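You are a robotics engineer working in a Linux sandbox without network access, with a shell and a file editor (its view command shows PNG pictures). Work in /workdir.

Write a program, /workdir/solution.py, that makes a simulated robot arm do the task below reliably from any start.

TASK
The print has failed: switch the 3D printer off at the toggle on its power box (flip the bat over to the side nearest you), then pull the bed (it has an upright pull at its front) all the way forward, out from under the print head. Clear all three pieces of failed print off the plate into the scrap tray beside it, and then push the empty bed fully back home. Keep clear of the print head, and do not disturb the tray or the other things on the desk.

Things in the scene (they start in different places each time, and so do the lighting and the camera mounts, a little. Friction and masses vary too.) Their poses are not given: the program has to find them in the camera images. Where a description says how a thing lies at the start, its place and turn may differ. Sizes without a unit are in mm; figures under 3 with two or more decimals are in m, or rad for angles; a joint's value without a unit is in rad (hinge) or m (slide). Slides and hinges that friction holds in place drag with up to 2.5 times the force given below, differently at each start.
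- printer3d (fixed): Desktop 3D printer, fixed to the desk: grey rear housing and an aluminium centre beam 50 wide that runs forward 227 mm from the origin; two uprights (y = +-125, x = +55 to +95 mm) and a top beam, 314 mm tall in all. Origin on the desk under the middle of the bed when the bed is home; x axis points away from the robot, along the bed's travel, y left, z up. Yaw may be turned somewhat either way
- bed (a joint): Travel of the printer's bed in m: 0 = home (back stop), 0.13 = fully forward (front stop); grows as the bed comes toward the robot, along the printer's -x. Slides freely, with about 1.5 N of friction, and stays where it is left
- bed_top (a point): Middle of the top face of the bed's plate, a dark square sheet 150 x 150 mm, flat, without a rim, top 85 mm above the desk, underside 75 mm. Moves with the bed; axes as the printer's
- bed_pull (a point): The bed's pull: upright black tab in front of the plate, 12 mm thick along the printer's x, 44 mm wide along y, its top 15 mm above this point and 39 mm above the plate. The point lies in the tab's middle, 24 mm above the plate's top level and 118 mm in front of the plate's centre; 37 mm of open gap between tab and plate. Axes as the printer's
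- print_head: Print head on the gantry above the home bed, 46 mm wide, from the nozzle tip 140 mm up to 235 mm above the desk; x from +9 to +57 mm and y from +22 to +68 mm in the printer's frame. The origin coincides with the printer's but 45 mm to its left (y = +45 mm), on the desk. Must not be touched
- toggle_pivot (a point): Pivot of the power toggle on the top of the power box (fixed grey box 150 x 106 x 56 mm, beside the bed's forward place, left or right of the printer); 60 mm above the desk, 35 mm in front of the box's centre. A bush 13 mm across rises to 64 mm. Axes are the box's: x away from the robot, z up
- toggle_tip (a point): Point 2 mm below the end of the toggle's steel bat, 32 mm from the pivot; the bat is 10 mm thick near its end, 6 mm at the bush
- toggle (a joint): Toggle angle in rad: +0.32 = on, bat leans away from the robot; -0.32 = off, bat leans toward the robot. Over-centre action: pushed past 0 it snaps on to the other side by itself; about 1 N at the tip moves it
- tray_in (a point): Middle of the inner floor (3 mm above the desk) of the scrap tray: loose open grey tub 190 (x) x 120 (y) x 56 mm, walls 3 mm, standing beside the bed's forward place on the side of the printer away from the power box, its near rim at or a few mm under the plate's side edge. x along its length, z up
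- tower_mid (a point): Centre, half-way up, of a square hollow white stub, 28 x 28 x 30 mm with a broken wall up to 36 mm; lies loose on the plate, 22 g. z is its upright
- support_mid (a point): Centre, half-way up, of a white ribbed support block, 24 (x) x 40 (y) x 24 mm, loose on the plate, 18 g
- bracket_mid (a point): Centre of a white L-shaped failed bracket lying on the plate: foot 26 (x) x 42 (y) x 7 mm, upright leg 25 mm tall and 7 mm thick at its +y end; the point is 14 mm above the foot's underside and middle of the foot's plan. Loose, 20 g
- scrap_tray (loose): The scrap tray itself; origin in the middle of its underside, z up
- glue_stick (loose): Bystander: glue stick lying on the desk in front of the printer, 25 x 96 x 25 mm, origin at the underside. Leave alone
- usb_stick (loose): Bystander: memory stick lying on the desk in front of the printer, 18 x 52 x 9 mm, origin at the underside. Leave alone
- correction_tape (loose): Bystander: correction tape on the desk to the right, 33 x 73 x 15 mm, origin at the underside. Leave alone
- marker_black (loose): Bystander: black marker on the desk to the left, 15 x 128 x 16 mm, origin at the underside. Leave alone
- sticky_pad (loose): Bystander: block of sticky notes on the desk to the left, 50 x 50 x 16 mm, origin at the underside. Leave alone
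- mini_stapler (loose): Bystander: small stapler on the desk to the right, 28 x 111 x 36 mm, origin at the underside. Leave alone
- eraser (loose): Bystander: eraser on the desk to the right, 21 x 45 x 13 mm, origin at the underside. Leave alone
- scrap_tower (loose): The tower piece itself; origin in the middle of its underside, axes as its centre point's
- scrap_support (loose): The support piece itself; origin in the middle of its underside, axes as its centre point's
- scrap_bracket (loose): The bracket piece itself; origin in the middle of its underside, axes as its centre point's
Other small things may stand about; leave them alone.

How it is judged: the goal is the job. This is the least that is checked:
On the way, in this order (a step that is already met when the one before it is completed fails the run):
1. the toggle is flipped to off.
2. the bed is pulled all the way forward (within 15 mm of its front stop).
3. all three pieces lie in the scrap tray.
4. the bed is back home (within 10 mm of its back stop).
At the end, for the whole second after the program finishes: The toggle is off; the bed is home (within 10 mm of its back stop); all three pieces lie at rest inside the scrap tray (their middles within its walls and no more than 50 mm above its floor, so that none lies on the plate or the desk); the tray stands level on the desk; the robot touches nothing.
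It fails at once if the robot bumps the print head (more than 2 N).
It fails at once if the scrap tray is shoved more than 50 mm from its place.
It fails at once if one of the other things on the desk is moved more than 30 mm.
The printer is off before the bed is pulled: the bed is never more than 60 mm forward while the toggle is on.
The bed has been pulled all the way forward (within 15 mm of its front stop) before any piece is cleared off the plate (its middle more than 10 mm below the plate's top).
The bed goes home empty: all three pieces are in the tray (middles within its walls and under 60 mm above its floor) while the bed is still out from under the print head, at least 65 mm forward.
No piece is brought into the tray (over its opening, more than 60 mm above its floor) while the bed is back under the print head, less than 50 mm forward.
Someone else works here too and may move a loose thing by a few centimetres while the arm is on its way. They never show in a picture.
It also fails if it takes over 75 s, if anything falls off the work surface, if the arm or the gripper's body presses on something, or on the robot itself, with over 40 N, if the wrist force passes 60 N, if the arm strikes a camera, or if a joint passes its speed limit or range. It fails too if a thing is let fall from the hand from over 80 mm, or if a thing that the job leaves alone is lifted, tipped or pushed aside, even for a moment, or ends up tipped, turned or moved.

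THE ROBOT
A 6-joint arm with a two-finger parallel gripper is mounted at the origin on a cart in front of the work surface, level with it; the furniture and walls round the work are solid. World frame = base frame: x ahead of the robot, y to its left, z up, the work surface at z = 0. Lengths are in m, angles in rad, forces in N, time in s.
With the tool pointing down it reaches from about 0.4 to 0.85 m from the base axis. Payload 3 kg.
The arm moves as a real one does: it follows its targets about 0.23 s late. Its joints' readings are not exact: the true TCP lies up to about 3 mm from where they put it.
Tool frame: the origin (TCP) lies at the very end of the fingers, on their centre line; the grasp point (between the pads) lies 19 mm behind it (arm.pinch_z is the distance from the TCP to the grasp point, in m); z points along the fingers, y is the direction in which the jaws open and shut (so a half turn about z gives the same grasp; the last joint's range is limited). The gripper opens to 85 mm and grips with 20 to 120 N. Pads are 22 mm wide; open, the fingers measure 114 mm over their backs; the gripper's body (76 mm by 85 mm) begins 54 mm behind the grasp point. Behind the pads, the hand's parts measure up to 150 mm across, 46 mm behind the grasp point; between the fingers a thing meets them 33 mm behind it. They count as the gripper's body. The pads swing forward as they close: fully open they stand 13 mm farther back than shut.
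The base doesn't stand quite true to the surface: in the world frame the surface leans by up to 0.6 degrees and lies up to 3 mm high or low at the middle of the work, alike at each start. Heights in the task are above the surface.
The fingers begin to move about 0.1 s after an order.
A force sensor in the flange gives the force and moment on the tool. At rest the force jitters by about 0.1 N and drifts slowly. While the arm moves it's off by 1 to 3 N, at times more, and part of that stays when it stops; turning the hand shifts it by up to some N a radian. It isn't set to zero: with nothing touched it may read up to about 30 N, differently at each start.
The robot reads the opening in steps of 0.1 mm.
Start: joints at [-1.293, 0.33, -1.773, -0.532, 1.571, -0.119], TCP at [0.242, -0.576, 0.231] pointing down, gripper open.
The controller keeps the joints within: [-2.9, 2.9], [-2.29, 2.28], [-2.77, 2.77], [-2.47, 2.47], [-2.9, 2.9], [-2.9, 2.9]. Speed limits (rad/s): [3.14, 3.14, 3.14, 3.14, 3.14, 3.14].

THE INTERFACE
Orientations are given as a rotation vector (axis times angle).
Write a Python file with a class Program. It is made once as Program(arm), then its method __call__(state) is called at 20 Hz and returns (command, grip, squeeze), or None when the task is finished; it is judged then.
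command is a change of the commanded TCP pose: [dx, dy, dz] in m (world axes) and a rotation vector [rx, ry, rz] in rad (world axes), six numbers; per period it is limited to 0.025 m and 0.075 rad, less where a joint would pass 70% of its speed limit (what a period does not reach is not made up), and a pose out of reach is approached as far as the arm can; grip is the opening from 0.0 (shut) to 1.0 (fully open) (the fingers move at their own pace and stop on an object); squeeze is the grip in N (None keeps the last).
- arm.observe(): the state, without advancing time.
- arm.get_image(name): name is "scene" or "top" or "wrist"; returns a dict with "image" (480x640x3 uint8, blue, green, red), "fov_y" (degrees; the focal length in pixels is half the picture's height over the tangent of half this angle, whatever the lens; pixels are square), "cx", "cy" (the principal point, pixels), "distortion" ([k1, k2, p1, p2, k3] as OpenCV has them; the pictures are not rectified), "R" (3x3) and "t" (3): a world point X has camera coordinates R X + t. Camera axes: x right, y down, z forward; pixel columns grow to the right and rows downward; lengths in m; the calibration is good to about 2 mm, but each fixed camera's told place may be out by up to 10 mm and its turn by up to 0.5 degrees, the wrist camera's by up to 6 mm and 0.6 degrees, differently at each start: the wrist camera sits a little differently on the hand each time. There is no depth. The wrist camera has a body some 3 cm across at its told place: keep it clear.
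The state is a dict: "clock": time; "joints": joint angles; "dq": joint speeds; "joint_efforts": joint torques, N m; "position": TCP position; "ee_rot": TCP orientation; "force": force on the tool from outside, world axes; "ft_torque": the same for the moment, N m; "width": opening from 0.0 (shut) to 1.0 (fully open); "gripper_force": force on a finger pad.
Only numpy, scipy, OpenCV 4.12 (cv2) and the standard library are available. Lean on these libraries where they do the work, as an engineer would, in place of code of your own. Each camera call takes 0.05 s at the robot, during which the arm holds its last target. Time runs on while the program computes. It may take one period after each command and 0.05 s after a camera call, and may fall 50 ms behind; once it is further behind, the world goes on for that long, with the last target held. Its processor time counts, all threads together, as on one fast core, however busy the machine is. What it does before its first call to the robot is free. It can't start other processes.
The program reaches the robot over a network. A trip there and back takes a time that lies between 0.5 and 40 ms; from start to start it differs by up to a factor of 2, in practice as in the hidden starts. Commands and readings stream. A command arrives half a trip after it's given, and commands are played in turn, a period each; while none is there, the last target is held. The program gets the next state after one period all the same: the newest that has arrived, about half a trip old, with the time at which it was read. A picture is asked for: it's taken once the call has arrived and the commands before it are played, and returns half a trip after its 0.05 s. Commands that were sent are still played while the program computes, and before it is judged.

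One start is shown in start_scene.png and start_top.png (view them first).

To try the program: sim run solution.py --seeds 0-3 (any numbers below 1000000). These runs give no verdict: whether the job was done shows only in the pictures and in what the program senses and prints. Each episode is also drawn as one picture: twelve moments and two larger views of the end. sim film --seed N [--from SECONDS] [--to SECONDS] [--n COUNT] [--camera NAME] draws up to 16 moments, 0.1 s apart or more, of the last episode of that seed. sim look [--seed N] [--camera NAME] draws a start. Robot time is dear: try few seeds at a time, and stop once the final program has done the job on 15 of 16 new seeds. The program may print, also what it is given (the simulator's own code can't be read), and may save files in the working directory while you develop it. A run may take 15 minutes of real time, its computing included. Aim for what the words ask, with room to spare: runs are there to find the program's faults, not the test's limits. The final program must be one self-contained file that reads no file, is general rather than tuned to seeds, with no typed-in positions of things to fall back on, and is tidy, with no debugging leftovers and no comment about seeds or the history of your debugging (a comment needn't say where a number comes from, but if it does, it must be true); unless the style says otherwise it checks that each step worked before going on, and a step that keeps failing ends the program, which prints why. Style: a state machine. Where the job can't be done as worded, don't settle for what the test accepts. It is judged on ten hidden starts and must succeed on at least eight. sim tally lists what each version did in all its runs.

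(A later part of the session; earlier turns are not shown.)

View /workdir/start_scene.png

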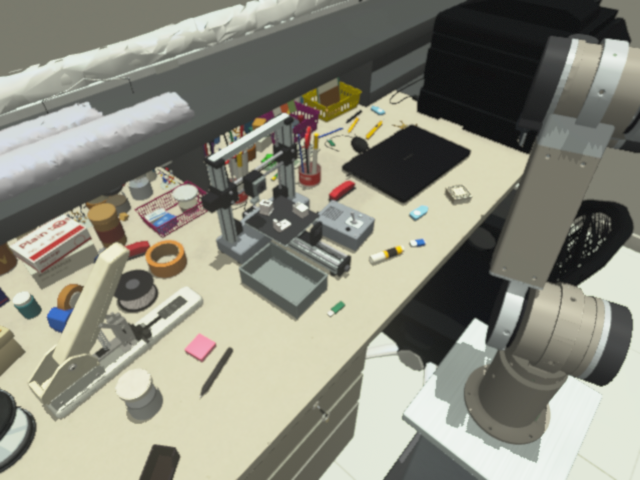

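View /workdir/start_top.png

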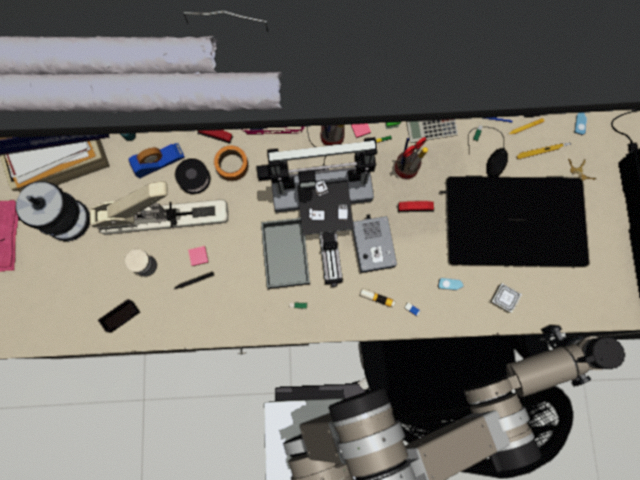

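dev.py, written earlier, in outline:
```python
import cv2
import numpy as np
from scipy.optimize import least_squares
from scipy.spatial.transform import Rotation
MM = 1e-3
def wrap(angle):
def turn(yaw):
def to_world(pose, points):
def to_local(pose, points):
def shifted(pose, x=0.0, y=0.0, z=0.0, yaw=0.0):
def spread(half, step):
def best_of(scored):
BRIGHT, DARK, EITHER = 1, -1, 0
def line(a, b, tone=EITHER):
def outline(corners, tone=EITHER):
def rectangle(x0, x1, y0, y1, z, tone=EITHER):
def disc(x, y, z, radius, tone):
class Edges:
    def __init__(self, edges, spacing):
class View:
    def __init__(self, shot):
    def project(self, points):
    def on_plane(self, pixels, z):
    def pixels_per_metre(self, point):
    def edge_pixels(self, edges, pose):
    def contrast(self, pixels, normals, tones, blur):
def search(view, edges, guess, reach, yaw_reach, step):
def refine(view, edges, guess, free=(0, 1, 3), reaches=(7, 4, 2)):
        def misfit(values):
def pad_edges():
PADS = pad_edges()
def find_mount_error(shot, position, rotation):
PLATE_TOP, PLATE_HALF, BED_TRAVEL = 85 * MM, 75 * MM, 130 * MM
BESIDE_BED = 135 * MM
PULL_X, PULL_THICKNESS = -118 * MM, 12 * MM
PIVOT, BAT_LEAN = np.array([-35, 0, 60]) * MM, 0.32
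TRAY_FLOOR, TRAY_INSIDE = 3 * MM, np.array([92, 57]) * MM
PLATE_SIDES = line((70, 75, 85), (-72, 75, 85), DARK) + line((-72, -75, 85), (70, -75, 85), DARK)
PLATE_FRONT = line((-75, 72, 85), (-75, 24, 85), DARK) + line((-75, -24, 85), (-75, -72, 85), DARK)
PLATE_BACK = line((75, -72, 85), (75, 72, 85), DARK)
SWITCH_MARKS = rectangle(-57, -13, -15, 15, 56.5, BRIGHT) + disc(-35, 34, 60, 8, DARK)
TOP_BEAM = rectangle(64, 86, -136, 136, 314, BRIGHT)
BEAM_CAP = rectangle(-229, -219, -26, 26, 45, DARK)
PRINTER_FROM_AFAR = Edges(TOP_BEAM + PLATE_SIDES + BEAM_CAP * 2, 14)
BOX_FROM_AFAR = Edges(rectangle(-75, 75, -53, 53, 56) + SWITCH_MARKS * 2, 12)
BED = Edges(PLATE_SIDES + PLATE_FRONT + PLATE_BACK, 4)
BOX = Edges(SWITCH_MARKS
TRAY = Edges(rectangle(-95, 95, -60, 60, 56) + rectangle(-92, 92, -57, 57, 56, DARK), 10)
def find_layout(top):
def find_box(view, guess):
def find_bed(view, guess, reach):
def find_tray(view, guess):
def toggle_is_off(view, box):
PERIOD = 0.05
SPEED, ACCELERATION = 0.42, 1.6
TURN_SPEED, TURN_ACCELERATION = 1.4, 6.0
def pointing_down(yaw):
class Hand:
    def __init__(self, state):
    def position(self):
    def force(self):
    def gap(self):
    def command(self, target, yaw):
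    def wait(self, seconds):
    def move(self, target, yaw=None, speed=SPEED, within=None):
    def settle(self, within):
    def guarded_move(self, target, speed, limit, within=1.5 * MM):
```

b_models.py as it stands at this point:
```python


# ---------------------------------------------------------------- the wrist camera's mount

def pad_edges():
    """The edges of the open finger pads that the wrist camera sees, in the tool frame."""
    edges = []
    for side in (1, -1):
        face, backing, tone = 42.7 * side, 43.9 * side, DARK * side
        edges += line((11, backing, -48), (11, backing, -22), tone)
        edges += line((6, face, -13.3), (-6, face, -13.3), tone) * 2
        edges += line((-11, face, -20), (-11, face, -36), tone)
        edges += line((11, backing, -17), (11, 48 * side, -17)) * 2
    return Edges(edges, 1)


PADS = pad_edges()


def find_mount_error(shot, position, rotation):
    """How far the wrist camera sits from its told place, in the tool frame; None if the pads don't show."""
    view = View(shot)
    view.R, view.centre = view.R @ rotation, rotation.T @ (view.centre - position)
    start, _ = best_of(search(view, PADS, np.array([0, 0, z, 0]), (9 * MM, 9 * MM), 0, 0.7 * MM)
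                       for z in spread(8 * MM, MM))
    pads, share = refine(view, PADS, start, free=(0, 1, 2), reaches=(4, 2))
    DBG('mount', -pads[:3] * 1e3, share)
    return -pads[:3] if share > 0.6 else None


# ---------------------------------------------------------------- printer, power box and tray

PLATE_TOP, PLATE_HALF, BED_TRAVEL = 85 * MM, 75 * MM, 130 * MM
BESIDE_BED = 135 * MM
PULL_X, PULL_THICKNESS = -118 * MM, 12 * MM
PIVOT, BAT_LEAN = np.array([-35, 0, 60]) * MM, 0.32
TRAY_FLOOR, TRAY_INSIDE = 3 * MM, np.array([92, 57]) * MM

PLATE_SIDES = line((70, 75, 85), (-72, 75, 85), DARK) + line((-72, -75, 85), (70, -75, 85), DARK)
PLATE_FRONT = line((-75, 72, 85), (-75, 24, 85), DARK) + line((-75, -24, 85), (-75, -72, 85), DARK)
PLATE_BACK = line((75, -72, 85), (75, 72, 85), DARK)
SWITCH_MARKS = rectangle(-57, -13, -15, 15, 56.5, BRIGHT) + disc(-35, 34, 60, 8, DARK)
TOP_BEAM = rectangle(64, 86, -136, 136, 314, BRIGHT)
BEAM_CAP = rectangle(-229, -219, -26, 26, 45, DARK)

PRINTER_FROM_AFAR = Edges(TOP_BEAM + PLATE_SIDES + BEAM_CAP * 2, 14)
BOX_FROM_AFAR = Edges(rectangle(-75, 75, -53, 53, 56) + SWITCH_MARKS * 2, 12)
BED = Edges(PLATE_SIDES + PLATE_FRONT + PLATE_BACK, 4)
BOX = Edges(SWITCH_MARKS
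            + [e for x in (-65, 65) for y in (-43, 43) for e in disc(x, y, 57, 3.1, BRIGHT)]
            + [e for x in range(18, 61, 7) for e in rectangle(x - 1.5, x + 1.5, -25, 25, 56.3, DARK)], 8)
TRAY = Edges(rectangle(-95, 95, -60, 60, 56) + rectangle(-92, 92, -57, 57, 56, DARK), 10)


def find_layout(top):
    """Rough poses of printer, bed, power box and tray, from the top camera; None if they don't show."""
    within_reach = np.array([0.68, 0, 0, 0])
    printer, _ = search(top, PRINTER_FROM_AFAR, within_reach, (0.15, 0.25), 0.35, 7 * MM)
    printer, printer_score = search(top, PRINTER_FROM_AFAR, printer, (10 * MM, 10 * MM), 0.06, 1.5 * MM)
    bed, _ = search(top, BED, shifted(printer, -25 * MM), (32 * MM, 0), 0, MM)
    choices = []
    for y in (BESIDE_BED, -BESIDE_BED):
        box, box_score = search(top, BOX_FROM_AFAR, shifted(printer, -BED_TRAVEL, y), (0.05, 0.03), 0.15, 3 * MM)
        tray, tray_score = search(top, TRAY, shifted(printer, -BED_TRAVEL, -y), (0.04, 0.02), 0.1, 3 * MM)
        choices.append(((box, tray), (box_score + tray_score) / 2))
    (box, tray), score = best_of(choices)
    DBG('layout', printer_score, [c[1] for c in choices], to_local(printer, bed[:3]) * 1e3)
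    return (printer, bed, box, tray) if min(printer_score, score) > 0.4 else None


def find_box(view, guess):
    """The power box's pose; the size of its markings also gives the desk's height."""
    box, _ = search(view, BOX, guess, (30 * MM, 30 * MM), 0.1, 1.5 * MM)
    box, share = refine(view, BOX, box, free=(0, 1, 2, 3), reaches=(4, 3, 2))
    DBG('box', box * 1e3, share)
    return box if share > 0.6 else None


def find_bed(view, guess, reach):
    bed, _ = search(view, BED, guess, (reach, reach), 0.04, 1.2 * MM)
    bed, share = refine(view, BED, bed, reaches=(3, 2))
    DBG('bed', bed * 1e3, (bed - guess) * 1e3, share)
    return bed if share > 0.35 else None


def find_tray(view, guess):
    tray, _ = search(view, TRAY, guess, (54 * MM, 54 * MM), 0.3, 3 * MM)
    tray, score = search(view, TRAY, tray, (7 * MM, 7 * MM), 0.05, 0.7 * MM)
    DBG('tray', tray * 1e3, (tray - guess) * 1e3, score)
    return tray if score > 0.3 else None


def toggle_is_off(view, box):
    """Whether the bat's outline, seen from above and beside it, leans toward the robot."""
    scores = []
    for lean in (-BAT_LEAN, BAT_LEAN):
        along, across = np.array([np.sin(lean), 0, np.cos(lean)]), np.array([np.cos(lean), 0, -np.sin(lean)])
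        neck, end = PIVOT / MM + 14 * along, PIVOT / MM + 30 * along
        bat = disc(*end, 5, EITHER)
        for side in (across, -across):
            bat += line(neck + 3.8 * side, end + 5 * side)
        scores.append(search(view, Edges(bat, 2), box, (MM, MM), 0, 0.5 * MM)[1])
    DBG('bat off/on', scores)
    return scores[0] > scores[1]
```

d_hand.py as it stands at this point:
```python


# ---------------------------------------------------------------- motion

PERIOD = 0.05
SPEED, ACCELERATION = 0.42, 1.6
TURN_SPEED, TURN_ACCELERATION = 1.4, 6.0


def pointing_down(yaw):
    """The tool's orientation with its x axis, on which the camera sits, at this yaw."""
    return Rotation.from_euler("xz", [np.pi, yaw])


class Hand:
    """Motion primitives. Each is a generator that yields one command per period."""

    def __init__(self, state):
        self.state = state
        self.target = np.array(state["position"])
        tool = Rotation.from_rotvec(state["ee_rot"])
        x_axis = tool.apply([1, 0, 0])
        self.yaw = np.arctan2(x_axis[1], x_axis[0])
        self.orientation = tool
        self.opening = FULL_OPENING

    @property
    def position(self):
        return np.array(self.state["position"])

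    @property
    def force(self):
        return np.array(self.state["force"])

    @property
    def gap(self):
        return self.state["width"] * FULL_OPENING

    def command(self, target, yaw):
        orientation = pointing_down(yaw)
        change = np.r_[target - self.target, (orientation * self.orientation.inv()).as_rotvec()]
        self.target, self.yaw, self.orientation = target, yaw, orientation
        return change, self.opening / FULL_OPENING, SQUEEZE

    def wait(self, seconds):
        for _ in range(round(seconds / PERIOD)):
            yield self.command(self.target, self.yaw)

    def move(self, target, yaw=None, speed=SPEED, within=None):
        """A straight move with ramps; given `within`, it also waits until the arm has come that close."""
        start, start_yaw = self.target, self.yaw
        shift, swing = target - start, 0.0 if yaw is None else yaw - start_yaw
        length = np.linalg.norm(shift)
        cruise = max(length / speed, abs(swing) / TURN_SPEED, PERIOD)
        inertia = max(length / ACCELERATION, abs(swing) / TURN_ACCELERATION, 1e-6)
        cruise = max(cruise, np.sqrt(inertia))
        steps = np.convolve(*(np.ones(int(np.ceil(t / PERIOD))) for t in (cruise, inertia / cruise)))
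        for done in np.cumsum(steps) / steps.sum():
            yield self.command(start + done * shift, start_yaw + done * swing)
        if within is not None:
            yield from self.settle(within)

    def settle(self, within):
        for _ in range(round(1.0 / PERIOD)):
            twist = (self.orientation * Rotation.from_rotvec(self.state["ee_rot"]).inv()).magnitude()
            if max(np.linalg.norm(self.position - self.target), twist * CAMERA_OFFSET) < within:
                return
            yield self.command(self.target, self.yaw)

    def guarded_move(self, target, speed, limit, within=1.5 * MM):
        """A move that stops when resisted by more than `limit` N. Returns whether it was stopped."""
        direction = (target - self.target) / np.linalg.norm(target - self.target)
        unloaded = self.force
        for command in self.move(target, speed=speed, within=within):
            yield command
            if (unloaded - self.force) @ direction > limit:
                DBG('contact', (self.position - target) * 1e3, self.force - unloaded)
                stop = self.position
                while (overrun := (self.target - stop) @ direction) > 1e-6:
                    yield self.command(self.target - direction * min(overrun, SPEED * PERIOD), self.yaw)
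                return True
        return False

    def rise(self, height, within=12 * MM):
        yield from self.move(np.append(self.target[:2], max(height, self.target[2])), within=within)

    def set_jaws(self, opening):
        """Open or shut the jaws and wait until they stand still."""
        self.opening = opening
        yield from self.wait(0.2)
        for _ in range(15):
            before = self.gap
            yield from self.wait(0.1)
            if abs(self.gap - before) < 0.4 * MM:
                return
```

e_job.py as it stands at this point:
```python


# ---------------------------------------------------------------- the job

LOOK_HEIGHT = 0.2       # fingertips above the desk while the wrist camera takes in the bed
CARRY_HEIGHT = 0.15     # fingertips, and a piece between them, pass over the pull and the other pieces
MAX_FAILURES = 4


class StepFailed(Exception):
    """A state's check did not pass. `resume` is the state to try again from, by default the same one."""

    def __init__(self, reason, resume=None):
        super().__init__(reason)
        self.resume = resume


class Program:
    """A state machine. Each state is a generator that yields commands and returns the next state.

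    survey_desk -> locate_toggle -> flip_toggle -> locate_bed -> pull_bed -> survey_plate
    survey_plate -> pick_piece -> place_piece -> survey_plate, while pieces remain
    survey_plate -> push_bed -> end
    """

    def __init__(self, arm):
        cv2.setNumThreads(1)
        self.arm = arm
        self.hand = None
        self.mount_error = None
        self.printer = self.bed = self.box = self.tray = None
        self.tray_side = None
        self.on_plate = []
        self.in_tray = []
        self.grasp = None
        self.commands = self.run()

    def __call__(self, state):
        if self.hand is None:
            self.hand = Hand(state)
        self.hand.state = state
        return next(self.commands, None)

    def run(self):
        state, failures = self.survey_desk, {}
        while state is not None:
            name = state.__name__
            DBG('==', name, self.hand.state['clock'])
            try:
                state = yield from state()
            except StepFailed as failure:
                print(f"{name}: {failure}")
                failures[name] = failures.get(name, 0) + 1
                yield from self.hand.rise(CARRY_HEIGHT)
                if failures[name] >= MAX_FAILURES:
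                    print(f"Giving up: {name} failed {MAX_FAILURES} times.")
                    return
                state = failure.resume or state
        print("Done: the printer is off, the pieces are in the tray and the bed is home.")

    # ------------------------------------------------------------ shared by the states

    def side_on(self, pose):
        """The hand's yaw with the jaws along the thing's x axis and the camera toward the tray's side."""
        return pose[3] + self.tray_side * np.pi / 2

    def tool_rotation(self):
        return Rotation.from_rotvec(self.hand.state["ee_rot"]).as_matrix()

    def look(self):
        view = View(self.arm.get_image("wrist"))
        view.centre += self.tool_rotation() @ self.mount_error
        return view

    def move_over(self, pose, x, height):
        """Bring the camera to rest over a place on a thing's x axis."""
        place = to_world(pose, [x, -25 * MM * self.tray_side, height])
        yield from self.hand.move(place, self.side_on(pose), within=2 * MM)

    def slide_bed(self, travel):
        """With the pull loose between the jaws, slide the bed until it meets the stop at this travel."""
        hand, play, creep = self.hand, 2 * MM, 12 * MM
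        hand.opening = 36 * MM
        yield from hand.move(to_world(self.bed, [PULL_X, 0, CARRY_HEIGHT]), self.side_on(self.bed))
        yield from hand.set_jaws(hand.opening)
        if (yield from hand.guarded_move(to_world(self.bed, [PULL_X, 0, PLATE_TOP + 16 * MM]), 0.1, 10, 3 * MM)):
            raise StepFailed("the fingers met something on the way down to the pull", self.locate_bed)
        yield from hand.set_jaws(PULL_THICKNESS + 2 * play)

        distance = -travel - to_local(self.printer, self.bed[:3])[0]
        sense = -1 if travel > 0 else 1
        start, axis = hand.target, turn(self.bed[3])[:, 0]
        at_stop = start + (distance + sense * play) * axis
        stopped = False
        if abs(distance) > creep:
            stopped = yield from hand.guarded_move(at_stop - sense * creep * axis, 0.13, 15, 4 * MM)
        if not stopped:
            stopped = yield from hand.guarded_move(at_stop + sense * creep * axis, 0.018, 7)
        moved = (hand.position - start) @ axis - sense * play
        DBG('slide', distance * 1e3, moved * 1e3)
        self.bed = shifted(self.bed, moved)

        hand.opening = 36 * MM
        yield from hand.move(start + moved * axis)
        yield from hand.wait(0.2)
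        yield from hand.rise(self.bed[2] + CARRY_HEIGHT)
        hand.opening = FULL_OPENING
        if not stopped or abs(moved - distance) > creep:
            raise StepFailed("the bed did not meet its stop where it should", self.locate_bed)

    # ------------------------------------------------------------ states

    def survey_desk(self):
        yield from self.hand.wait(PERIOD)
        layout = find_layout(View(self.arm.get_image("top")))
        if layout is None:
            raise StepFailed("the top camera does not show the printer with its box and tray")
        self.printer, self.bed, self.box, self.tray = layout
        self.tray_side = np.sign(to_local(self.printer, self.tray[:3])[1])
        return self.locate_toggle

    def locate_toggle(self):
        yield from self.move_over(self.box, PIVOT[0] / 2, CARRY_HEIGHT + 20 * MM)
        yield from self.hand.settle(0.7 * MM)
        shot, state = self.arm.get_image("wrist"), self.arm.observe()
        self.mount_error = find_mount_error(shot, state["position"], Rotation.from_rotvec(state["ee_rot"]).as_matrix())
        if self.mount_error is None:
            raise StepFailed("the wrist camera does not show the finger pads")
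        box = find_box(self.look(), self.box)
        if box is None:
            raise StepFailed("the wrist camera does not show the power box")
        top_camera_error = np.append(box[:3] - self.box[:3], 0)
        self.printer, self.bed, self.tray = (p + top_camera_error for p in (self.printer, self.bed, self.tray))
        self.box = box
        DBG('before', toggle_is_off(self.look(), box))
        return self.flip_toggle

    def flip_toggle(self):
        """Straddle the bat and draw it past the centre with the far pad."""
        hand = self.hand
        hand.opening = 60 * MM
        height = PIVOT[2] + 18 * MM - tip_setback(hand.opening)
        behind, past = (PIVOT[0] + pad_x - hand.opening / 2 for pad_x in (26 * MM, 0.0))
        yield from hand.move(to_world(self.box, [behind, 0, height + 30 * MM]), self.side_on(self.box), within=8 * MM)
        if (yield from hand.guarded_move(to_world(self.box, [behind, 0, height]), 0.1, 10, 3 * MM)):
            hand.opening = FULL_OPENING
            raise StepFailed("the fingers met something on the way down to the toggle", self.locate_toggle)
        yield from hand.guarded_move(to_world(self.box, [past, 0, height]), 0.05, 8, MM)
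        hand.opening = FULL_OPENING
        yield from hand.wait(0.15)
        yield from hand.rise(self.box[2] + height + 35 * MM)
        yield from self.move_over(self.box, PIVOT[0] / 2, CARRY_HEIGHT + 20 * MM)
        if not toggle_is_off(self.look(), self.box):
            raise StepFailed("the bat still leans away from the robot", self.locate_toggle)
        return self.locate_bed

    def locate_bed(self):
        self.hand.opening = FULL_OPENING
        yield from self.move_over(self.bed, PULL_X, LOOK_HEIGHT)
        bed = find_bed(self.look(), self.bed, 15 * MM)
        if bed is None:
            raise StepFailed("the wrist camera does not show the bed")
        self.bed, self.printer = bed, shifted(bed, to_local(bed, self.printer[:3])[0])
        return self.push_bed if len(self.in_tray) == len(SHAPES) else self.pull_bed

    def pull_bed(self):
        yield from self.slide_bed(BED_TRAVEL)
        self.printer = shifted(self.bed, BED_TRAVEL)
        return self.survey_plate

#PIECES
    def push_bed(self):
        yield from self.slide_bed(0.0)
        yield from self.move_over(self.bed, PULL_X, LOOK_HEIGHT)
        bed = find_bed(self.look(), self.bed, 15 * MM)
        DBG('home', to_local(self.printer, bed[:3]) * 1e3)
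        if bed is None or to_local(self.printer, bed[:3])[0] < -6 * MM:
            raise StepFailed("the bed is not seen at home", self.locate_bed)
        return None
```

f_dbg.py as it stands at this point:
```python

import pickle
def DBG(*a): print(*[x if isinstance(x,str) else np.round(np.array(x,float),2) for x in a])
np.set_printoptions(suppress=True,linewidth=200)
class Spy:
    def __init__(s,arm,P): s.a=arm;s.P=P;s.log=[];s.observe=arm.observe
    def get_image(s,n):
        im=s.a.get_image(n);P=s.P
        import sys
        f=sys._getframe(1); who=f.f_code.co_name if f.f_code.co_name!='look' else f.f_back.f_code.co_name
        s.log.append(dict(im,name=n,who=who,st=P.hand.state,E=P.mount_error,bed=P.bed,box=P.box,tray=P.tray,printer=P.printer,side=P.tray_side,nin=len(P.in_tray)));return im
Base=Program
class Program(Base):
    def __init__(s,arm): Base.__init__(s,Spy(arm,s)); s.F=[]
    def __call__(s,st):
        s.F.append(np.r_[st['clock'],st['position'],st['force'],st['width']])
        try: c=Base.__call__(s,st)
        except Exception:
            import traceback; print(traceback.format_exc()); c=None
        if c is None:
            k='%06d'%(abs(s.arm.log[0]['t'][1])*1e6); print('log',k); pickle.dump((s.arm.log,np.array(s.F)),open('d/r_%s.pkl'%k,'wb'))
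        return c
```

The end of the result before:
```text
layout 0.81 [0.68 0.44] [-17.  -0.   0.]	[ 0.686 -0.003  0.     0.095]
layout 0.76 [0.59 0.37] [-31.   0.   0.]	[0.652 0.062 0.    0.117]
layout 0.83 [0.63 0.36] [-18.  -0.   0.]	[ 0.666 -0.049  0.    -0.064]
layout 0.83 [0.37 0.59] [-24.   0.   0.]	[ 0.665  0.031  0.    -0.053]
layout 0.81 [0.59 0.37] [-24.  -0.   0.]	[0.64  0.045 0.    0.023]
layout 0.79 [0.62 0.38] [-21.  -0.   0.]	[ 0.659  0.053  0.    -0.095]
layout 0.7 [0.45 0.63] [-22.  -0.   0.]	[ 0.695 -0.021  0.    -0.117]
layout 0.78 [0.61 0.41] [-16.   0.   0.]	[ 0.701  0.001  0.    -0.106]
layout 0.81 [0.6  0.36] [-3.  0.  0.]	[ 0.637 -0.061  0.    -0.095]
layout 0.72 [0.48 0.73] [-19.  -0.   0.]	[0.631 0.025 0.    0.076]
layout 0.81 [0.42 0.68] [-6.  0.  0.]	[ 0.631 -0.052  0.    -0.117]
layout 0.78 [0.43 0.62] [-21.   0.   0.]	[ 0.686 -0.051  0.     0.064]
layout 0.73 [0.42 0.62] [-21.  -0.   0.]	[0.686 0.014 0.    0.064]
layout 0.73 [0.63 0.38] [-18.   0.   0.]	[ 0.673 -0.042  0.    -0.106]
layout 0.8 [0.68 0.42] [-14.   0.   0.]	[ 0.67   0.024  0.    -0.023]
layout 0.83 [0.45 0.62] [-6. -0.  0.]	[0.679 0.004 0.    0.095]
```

```bash
cd /workdir; sed -i 's/BED, guess, (reach, reach), 0.04/BED, guess, (reach, 8 * MM), 0.04/' b_models.py; sed -i '0,/self.bed, 15 \* MM/s//self.bed, 25 * MM/' e_job.py
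cat a_core.py b_models.py c_pieces.py d_hand.py e_job.py f_dbg.py g_gather.py > dev.py; sim run dev.py --seeds 0-3
```

```text
seed 0: ran (5.07 s, 0.41 s of it while the program computed)
  peaks (forces smoothed over 0.04 s; joint_speed as a share of its limit): {'wrist_N': 0.96, 'joint_speed': 0.32}
  printed:
    == survey_desk 0.0
    layout 0.83 [0.45 0.62] [-6. -0.  0.]
    == locate_toggle 0.04
    mount [ 2.13 -2.25  2.08] 0.88
    box [ 543.87 -142.01   -3.28   90.34] 0.99
    bat off/on [0.13 0.59]
    before 0.0
    == flip_toggle 3.4
    Traceback (most recent call last):
      File "/workdir/dev.py", line 571, in __call__
        try: c=Base.__call__(s,st)
               ~~~~~~~~~~~~~^^^^^^
      File "/workdir/dev.py", line 417, in __call__
        return next(self.commands, None)
      File "/workdir/dev.py", line 425, in run
        state = yield from state()
                ^^^^^^^^^^^^^^^^^^
      File "/workdir/dev.py", line 517, in flip_toggle
        height = PIVOT[2] + 18 * MM - tip_setback(hand.opening)
                                      ^^^^^^^^^^^
    NameError: name 'tip_setback' is not defined
    
    log 575202
seed 1: ran (5.21 s, 0.42 s of it while the program computed)
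  peaks (forces smoothed over 0.04 s; joint_speed as a share of its limit): {'wrist_N': 1.19, 'joint_speed': 0.34}
  printed:
    == survey_desk 0.0
    layout 0.81 [0.68 0.44] [-17.  -0.   0.]
    == locate_toggle 0.05
    mount [1.41 3.71 1.52] 0.96
    box [552.33  98.58  -2.18 102.02] 0.99
    bat off/on [0.08 0.35]
    before 0.0
    == flip_toggle 3.55
    Traceback (most recent call last):
      File "/workdir/dev.py", line 571, in __call__
        try: c=Base.__call__(s,st)
               ~~~~~~~~~~~~~^^^^^^
      File "/workdir/dev.py", line 417, in __call__
        return next(self.commands, None)
      File "/workdir/dev.py", line 425, in run
        state = yield from state()
                ^^^^^^^^^^^^^^^^^^
      File "/workdir/dev.py", line 517, in flip_toggle
        height = PIVOT[2] + 18 * MM - tip_setback(hand.opening)
                                      ^^^^^^^^^^^
    NameError: name 'tip_setback' is not defined
    
    log 537472
seed 2: ran (5.09 s, 0.42 s of it while the program computed)
  peaks (forces smoothed over 0.04 s; joint_speed as a share of its limit): {'wrist_N': 1.18, 'joint_speed': 0.37}
  printed:
    == survey_desk 0.0
    layout 0.78 [0.61 0.41] [-16.   0.   0.]
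    == locate_toggle 0.04
    mount [ 3.49 -0.97 -0.41] 0.97
    box [ 568.9   142.29   -1.49 -147.65] 0.97
    bat off/on [0.08 0.73]
    before 0.0
    == flip_toggle 3.4
    Traceback (most recent call last):
      File "/workdir/dev.py", line 571, in __call__
        try: c=Base.__call__(s,st)
               ~~~~~~~~~~~~~^^^^^^
      File "/workdir/dev.py", line 417, in __call__
        return next(self.commands, None)
      File "/workdir/dev.py", line 425, in run
        state = yield from state()
                ^^^^^^^^^^^^^^^^^^
      File "/workdir/dev.py", line 517, in flip_toggle
        height = PIVOT[2] + 18 * MM - tip_setback(hand.opening)
                                      ^^^^^^^^^^^
    NameError: name 'tip_setback' is not defined
    
    log 562773
seed 3: ran (5.55 s, 0.38 s of it while the program computed)
  peaks (forces smoothed over 0.04 s; joint_speed as a share of its limit): {'wrist_N': 1.2, 'joint_speed': 0.38}
  printed:
    == survey_desk 0.0
    layout 0.81 [0.59 0.37] [-25.   0.   0.]
    == locate_toggle 0.04
    mount [-1.41 -0.47  2.89] 1.0
    box [511.19 179.34  -1.09 -14.28] 0.91
    bat off/on [0.11 0.22]
    before 0.0
    == flip_toggle 3.89
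    Traceback (most recent call last):
      File "/workdir/dev.py", line 571, in __call__
        try: c=Base.__call__(s,st)
               ~~~~~~~~~~~~~^^^^^^
      File "/workdir/dev.py", line 417, in __call__
        return next(self.commands, None)
      File "/workdir/dev.py", line 425, in run
        state = yield from state()
                ^^^^^^^^^^^^^^^^^^
      File "/workdir/dev.py", line 517, in flip_toggle
        height = PIVOT[2] + 18 * MM - tip_setback(hand.opening)
                                      ^^^^^^^^^^^
    NameError: name 'tip_setback' is not defined
    
    log 555787
seed 0 drawn, picture: /workdir/pics/film_24_0.png
seed 1 drawn, picture: /workdir/pics/film_24_1.png
seed 2 drawn, picture: /workdir/pics/film_24_2.png
seed 3 drawn, picture: /workdir/pics/film_24_3.png
4 run
```

```bash
cd /workdir; cat >> c_pieces.py <<'E'
def tip_setback(opening): return .013*(opening/FULL_OPENING)**3
E
cat a_core.py b_models.py c_pieces.py d_hand.py e_job.py f_dbg.py g_gather.py > dev.py; sim run dev.py --seeds 0-3
cat > show.py <<'E'
from dev import *
import sys
rows=[]
for k in sys.argv[1:]:
    L,F=pickle.load(open(f'd/r_{k}.pkl','rb'));o=[]
    for i,x in enumerate(L):
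        if x['who'] not in('flip_toggle','locate_bed','survey_plate'):continue
        v=View(x);v.centre+=Rotation.from_rotvec(x['st']['ee_rot']).apply(x['E']);O=cv2.undistort(x['image'],v.K,x['distortion']);n=L[min(i+1,len(L)-1)]
        for e,q in((BED,n['bed'] if len(o)<3 else x['bed']),(TRAY,find_tray(v,x['tray']) if len(o)==4 else None)):
            if q is not None:
              for u in v.project(to_world(q,e.points)): cv2.circle(O,tuple(u.round().astype(int)),1,(0,0,255),-1)
        o.append(O)
    rows.append(np.vstack(o[:5]))
a=np.hstack(rows);cv2.imwrite('m.png',a[:960]);cv2.imwrite('m0.png',a[960:])
E
python3 show.py 575202 537472 562773 555787
```

View /workdir/m.png

View /workdir/m0.png

```text
seed 0: stopped at 13.09 s: the force at the wrist passed 60 N (13.09 s, 0.41 s of it while the program computed)
  peaks (forces smoothed over 0.04 s; joint_speed as a share of its limit): {'wrist_N': 62.1, 'joint_speed': 0.32}
  printed:
    == survey_desk 0.0
    layout 0.83 [0.45 0.62] [-6. -0.  0.]
    == locate_toggle 0.04
    mount [ 2.13 -2.25  2.08] 0.88
    box [ 543.87 -142.01   -3.28   90.34] 0.99
    bat off/on [0.13 0.59]
    before 0.0
    == flip_toggle 3.4
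    bat off/on [0.48 0.13]
    == locate_bed 7.76
    bed [666.78   3.22  -3.28  95.52] [ 0.27 -2.    0.    0.94] 0.61
    == pull_bed 8.88
    contact [12.48  1.03  0.69] [ 16.62   1.6  -11.63]
    slide -124.08 -123.85
seed 1: stopped at 12.95 s: the force at the wrist passed 60 N (12.95 s, 0.42 s of it while the program computed)
  peaks (forces smoothed over 0.04 s; joint_speed as a share of its limit): {'wrist_N': 60.89, 'joint_speed': 0.34}
  printed:
    == survey_desk 0.0
    layout 0.81 [0.68 0.44] [-17.  -0.   0.]
    == locate_toggle 0.05
    mount [1.41 3.71 1.52] 0.96
    box [552.33  98.58  -2.18 102.02] 0.99
    bat off/on [0.08 0.35]
    before 0.0
    == flip_toggle 3.55
    bat off/on [0.49 0.11]
    == locate_bed 7.76
    bed [677.78 -18.68  -2.18 107.14] [ 0.49  3.47  0.   12.56] 0.7
    == pull_bed 8.88
    contact [12.24  1.1   0.65] [15.01  1.74 -9.78]
    slide -113.86 -113.91
seed 2: stopped at 12.87 s: the force at the wrist passed 60 N (12.87 s, 0.42 s of it while the program computed)
  peaks (forces smoothed over 0.04 s; joint_speed as a share of its limit): {'wrist_N': 62.81, 'joint_speed': 0.37}
  printed:
    == survey_desk 0.0
    layout 0.78 [0.61 0.41] [-16.   0.   0.]
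    == locate_toggle 0.04
    mount [ 3.49 -0.97 -0.41] 0.97
    box [ 568.9   142.29   -1.49 -147.65] 0.97
    bat off/on [0.08 0.73]
    before 0.0
    == flip_toggle 3.4
    bat off/on [0.66 0.1 ]
    == locate_bed 7.58
    bed [ 675.59   -0.84   -1.49 -102.55] [1.31 0.81 0.   3.38] 0.57
    == pull_bed 8.75
    contact [12.43 -1.53  0.68] [ 15.6   -1.41 -11.46]
    slide -115.22 -115.02
seed 3: stopped at 13.43 s: the force at the wrist passed 60 N (13.43 s, 0.38 s of it while the program computed)
  peaks (forces smoothed over 0.04 s; joint_speed as a share of its limit): {'wrist_N': 60.52, 'joint_speed': 0.38}
  printed:
    == survey_desk 0.0
    layout 0.81 [0.59 0.37] [-25.   0.   0.]
    == locate_toggle 0.04
    mount [-1.41 -0.47  2.89] 1.0
    box [511.19 179.34  -1.09 -14.28] 0.91
    bat off/on [0.11 0.22]
    before 0.0
    == flip_toggle 3.89
    bat off/on [0.21 0.08]
    == locate_bed 8.09
    bed [626.22  51.76  -1.09  16.99] [13.06  2.14  0.   -5.71] 0.6
    == pull_bed 9.26
    contact [12.43 -0.03  0.65] [12.08  1.52 -7.61]
    slide -118.09 -117.99
seed 0 drawn, picture: /workdir/pics/film_28_0.png
seed 1 drawn, picture: /workdir/pics/film_28_1.png
seed 2 drawn, picture: /workdir/pics/film_28_2.png
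seed 3 drawn, picture: /workdir/pics/film_28_3.png
4 run
Traceback (most recent call last):
  File "/workdir/show.py", line 13, in <module>
    rows.append(np.vstack(o[:5]))
                ~~~~~~~~~^^^^^^^
ValueError: need at least one array to concatenate
```

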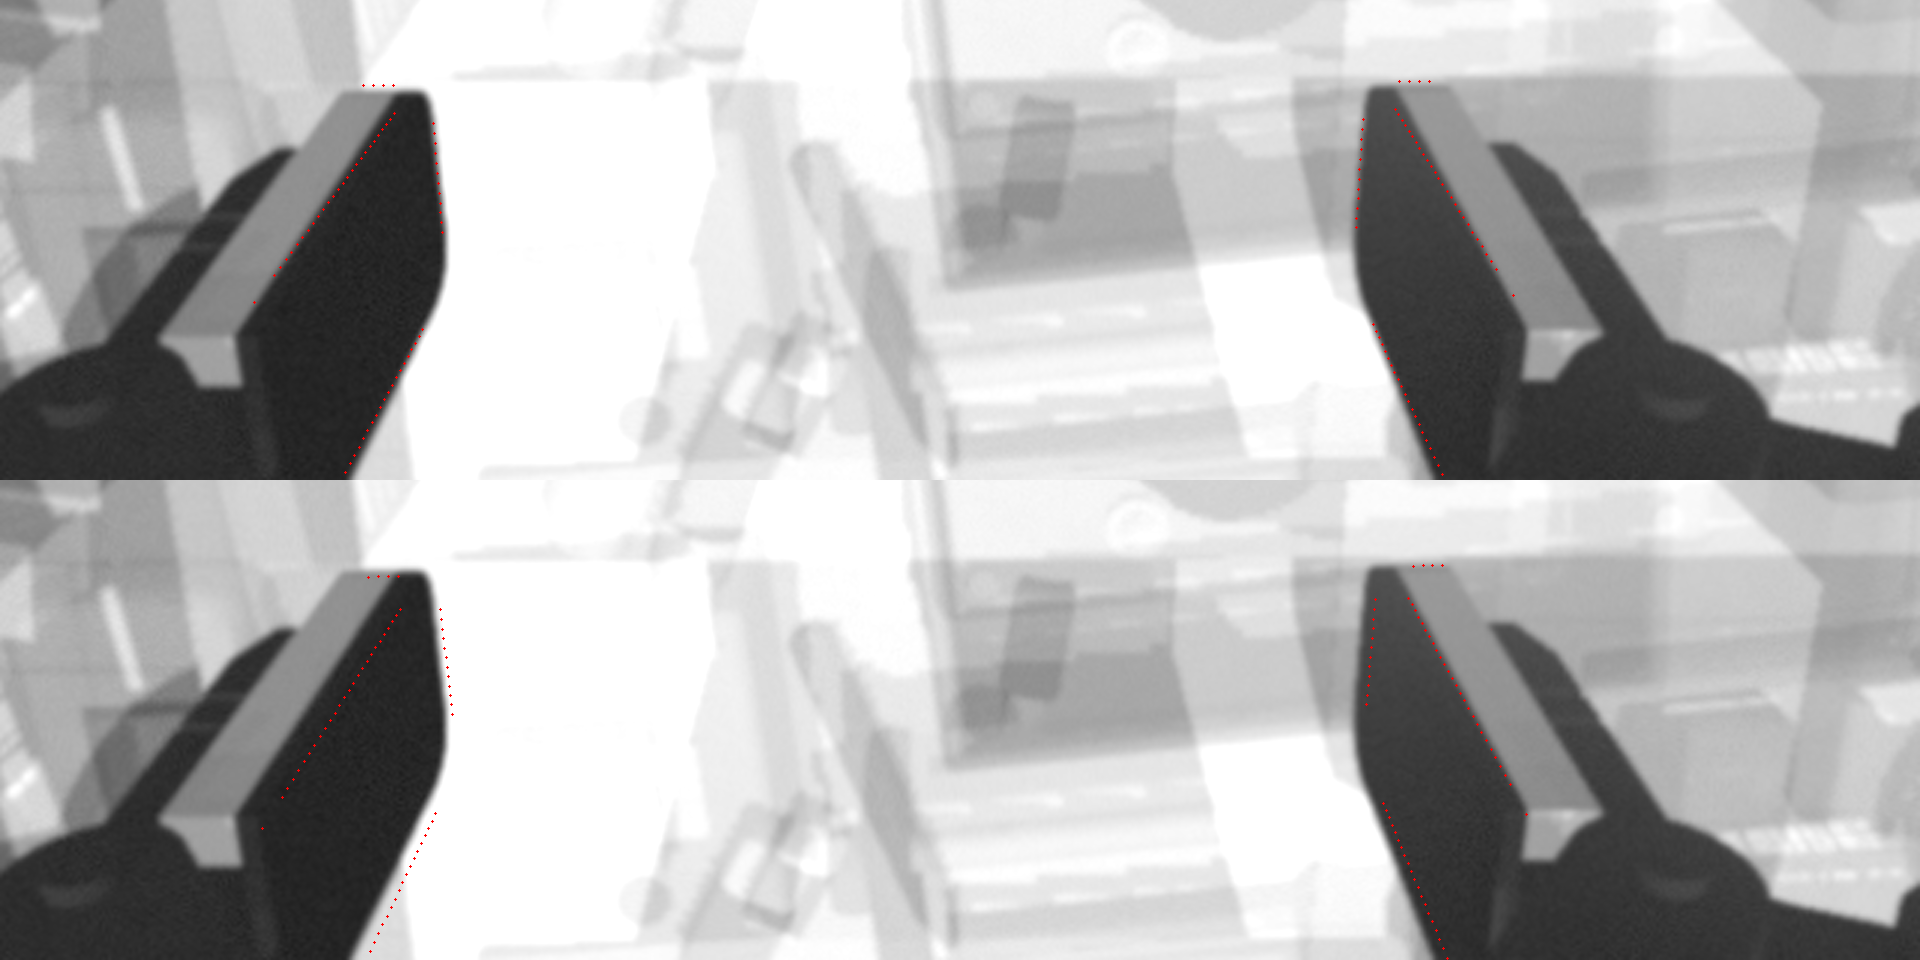

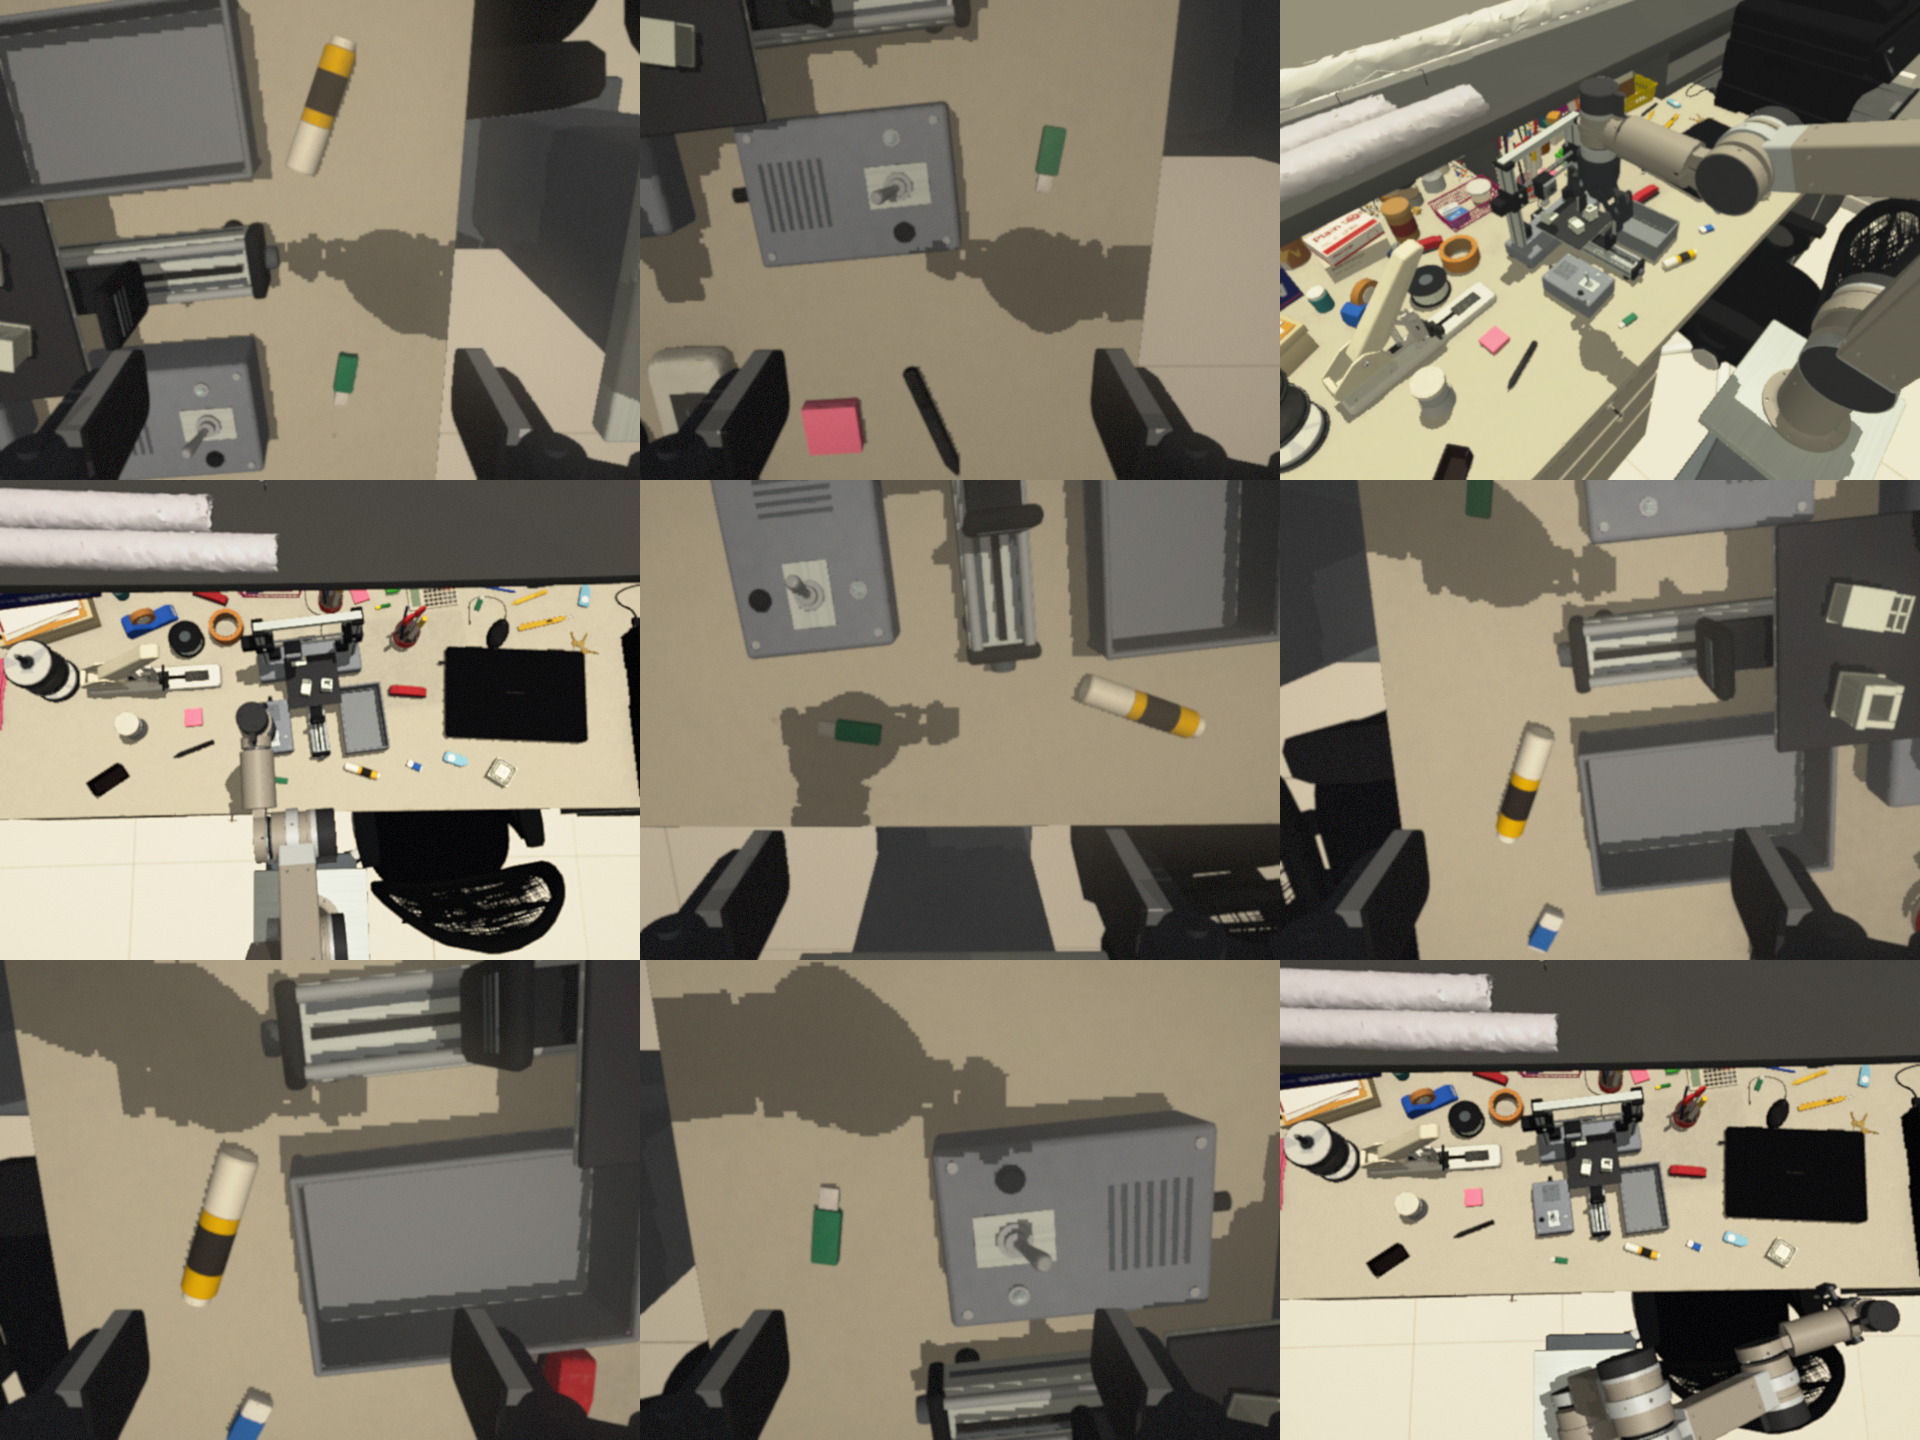

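```bash
cd /workdir; python3 - <<'E'
s=open('d_hand.py').read()
s=s.replace("stop = self.position\n","stop = self.position - REBOUND * direction\n").replace("\n\n\ndef pointing_down","\nREBOUND = 2 * MM\n\n\ndef pointing_down")
s=s.replace('''A move that stops when resisted by more than `limit` N. Returns whether it was stopped.''','''A move that backs off when resisted by more than `limit` N. Returns whether it was.''')
open('d_hand.py','w').write(s)
s=open('e_job.py').read()
s=s.replace("2 * MM, 12 * MM","2 * MM, 4 * MM").replace("0.13, 15, 4 * MM","0.13, 12, 1.5 * MM").replace("at_stop + sense * creep * axis, 0.018, 7","at_stop + sense * 2 * creep * axis, 0.0035, 5")
s=s.replace("(hand.position - start) @ axis - sense * play","(hand.target - start) @ axis + sense * (REBOUND - play)").replace("        yield from hand.move(start + moved * axis)\n","").replace("distance) > creep:\n            raise","distance) > 2 * creep:\n            raise")
open('e_job.py','w').write(s)
s=open('f_dbg.py').read()
s=s.replace(";return im","\n        if len(s.log)==1: s.k='%06d'%(abs(im['t'][1])*1e6); print('log',s.k); s.f=open('d/r_%s.pkl'%s.k,'wb',0); s.g=open('d/f_%s.bin'%s.k,'wb',0)\n        pickle.dump(s.log[-1],s.f);return im")
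s=s[:s.index("        if c is None")]+"        if s.arm.log: s.arm.g.write(s.F[-1].tobytes())\n        return c\n"
s=s.replace("class Spy","""def load(k):
    f=open(f'd/r_{k}.pkl','rb');L=[]
    while f.peek(1): L.append(pickle.load(f))
    return L,np.fromfile(f'd/f_{k}.bin').reshape(-1,8)
def vw(x):
    v=View(x);v.centre+=Rotation.from_rotvec(x['st']['ee_rot']).apply(x['E']);return v
class Spy""")
open('f_dbg.py','w').write(s)
E
sed -i 's/,.006,2)/,.003,2)/; s/,.131\]/,.129]/' g_gather.py; sed -i "s/pickle.load(open(f'd\/r_{k}.pkl','rb'))/load(k)/" show.py
cat a_core.py b_models.py c_pieces.py d_hand.py e_job.py f_dbg.py g_gather.py > dev.py; sim run dev.py --seeds 0
```

```text
seed 0: ran (70.99 s, 0.86 s of it while the program computed)
  peaks (forces smoothed over 0.04 s; joint_speed as a share of its limit): {'wrist_N': 34.04, 'joint_speed': 0.54}
  printed:
    == survey_desk 0.0
    log 575202
    layout 0.83 [0.45 0.62] [-6. -0.  0.]
    == locate_toggle 0.04
    mount [ 2.13 -2.25  2.08] 0.88
    box [ 543.87 -142.01   -3.28   90.34] 0.99
    bat off/on [0.13 0.59]
    before 0.0
    == flip_toggle 3.4
    bat off/on [0.48 0.13]
    == locate_bed 7.76
    bed [666.78   3.22  -3.28  95.52] [ 0.27 -2.    0.    0.94] 0.61
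    == pull_bed 8.88
    contact [8.66 0.65 0.6 ] [ 5.58  0.5  -4.51]
    slide -124.08 -123.4
    == survey_plate 14.33
    bed [540.82  -9.59  -3.28  92.59] [-3.13 -1.05  0.   -2.92] 0.93
    bed [541.97  -9.65  -3.28  95.4 ] [ 1.15 -0.06  0.    2.81] 0.77
    tray [535.53 121.68  -3.28  86.45] [-3.75 -7.09  0.   -8.12] 0.45
    contact [ 0.17 -0.19 12.46] [-1.98  0.76  3.58]
    touch: z above should be 10
    == push_bed 21.94
    contact [-129.33  -12.4     0.55] [-26.79   0.5   16.52]
    slide 133.21 -0.71
    push_bed: the bed did not meet its stop where it should
    == locate_bed 25.04
    bed [543.82  -8.58  -3.28  93.07] [3.7  1.08 0.   0.48] 0.62
    == pull_bed 25.84
    contact [ 7.93  1.03 -0.36] [ 6.06 -1.72 -0.45]
    slide 0.14 0.12
    == survey_plate 29.41
    bed [540.85  -9.51  -3.28  93.71] [-3.09 -0.94  0.    0.64] 0.95
    bed [542.03  -9.64  -3.28  96.06] [ 1.18 -0.13  0.    2.35] 0.79
    tray [535.53 121.68  -3.28  86.45] [-3.75 -7.09  0.   -8.12] 0.45
    contact [ 0.13 -0.13 13.58] [-0.84 -0.83  2.08]
    touch: z above should be 10
    == push_bed 36.52
    contact [-129.3   -12.49    0.51] [-26.31   0.85  16.21]
    slide 133.17 -0.73
    push_bed: the bed did not meet its stop where it should
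    == locate_bed 39.62
    bed [543.87  -8.49  -3.28  94.22] [3.75 1.09 0.   0.51] 0.68
    == pull_bed 40.42
    contact [ 7.9   1.11 -0.39] [ 7.19 -1.75 -1.13]
    slide 0.06 0.03
    == survey_plate 44.04
    bed [540.82  -9.59  -3.28  91.58] [-3.08 -1.1   0.   -2.65] 0.9
    bed [541.98  -9.64  -3.28  95.37] [ 1.16 -0.05  0.    3.8 ] 0.79
    tray [535.53 121.68  -3.28  86.45] [-3.75 -7.09  0.   -8.12] 0.46
    contact [ 0.18 -0.13 12.45] [-2.23  0.58  3.4 ]
    touch: z above should be 10
    == push_bed 51.55
    contact [-129.29  -12.46    0.58] [-29.31   0.42  18.15]
    slide 133.17 -0.72
    push_bed: the bed did not meet its stop where it should
    == locate_bed 54.65
    bed [543.77  -8.35  -3.28  95.05] [3.67 1.31 0.   3.47] 0.74
    == pull_bed 55.45
    contact [ 7.93  1.32 -0.35] [ 6.15 -2.24 -0.96]
    slide 0.12 0.14
    == survey_plate 59.07
    bed [540.87  -9.57  -3.28  92.14] [-3.04 -1.24  0.   -2.91] 0.91
    bed [541.98  -9.64  -3.28  95.56] [ 1.11 -0.07  0.    3.42] 0.78
    tray [535.53 121.68  -3.28  86.45] [-3.75 -7.09  0.   -8.12] 0.46
    contact [ 0.17 -0.16 12.45] [-1.27 -0.51  3.21]
    touch: z above should be 10
    == push_bed 66.58
    contact [-129.31  -12.3     0.52] [-26.03   0.81  15.7 ]
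    slide 133.15 -0.75
    push_bed: the bed did not meet its stop where it should
    Giving up: push_bed failed 4 times.
seed 0 drawn, picture: /workdir/pics/film_29_0.png
1 run
```

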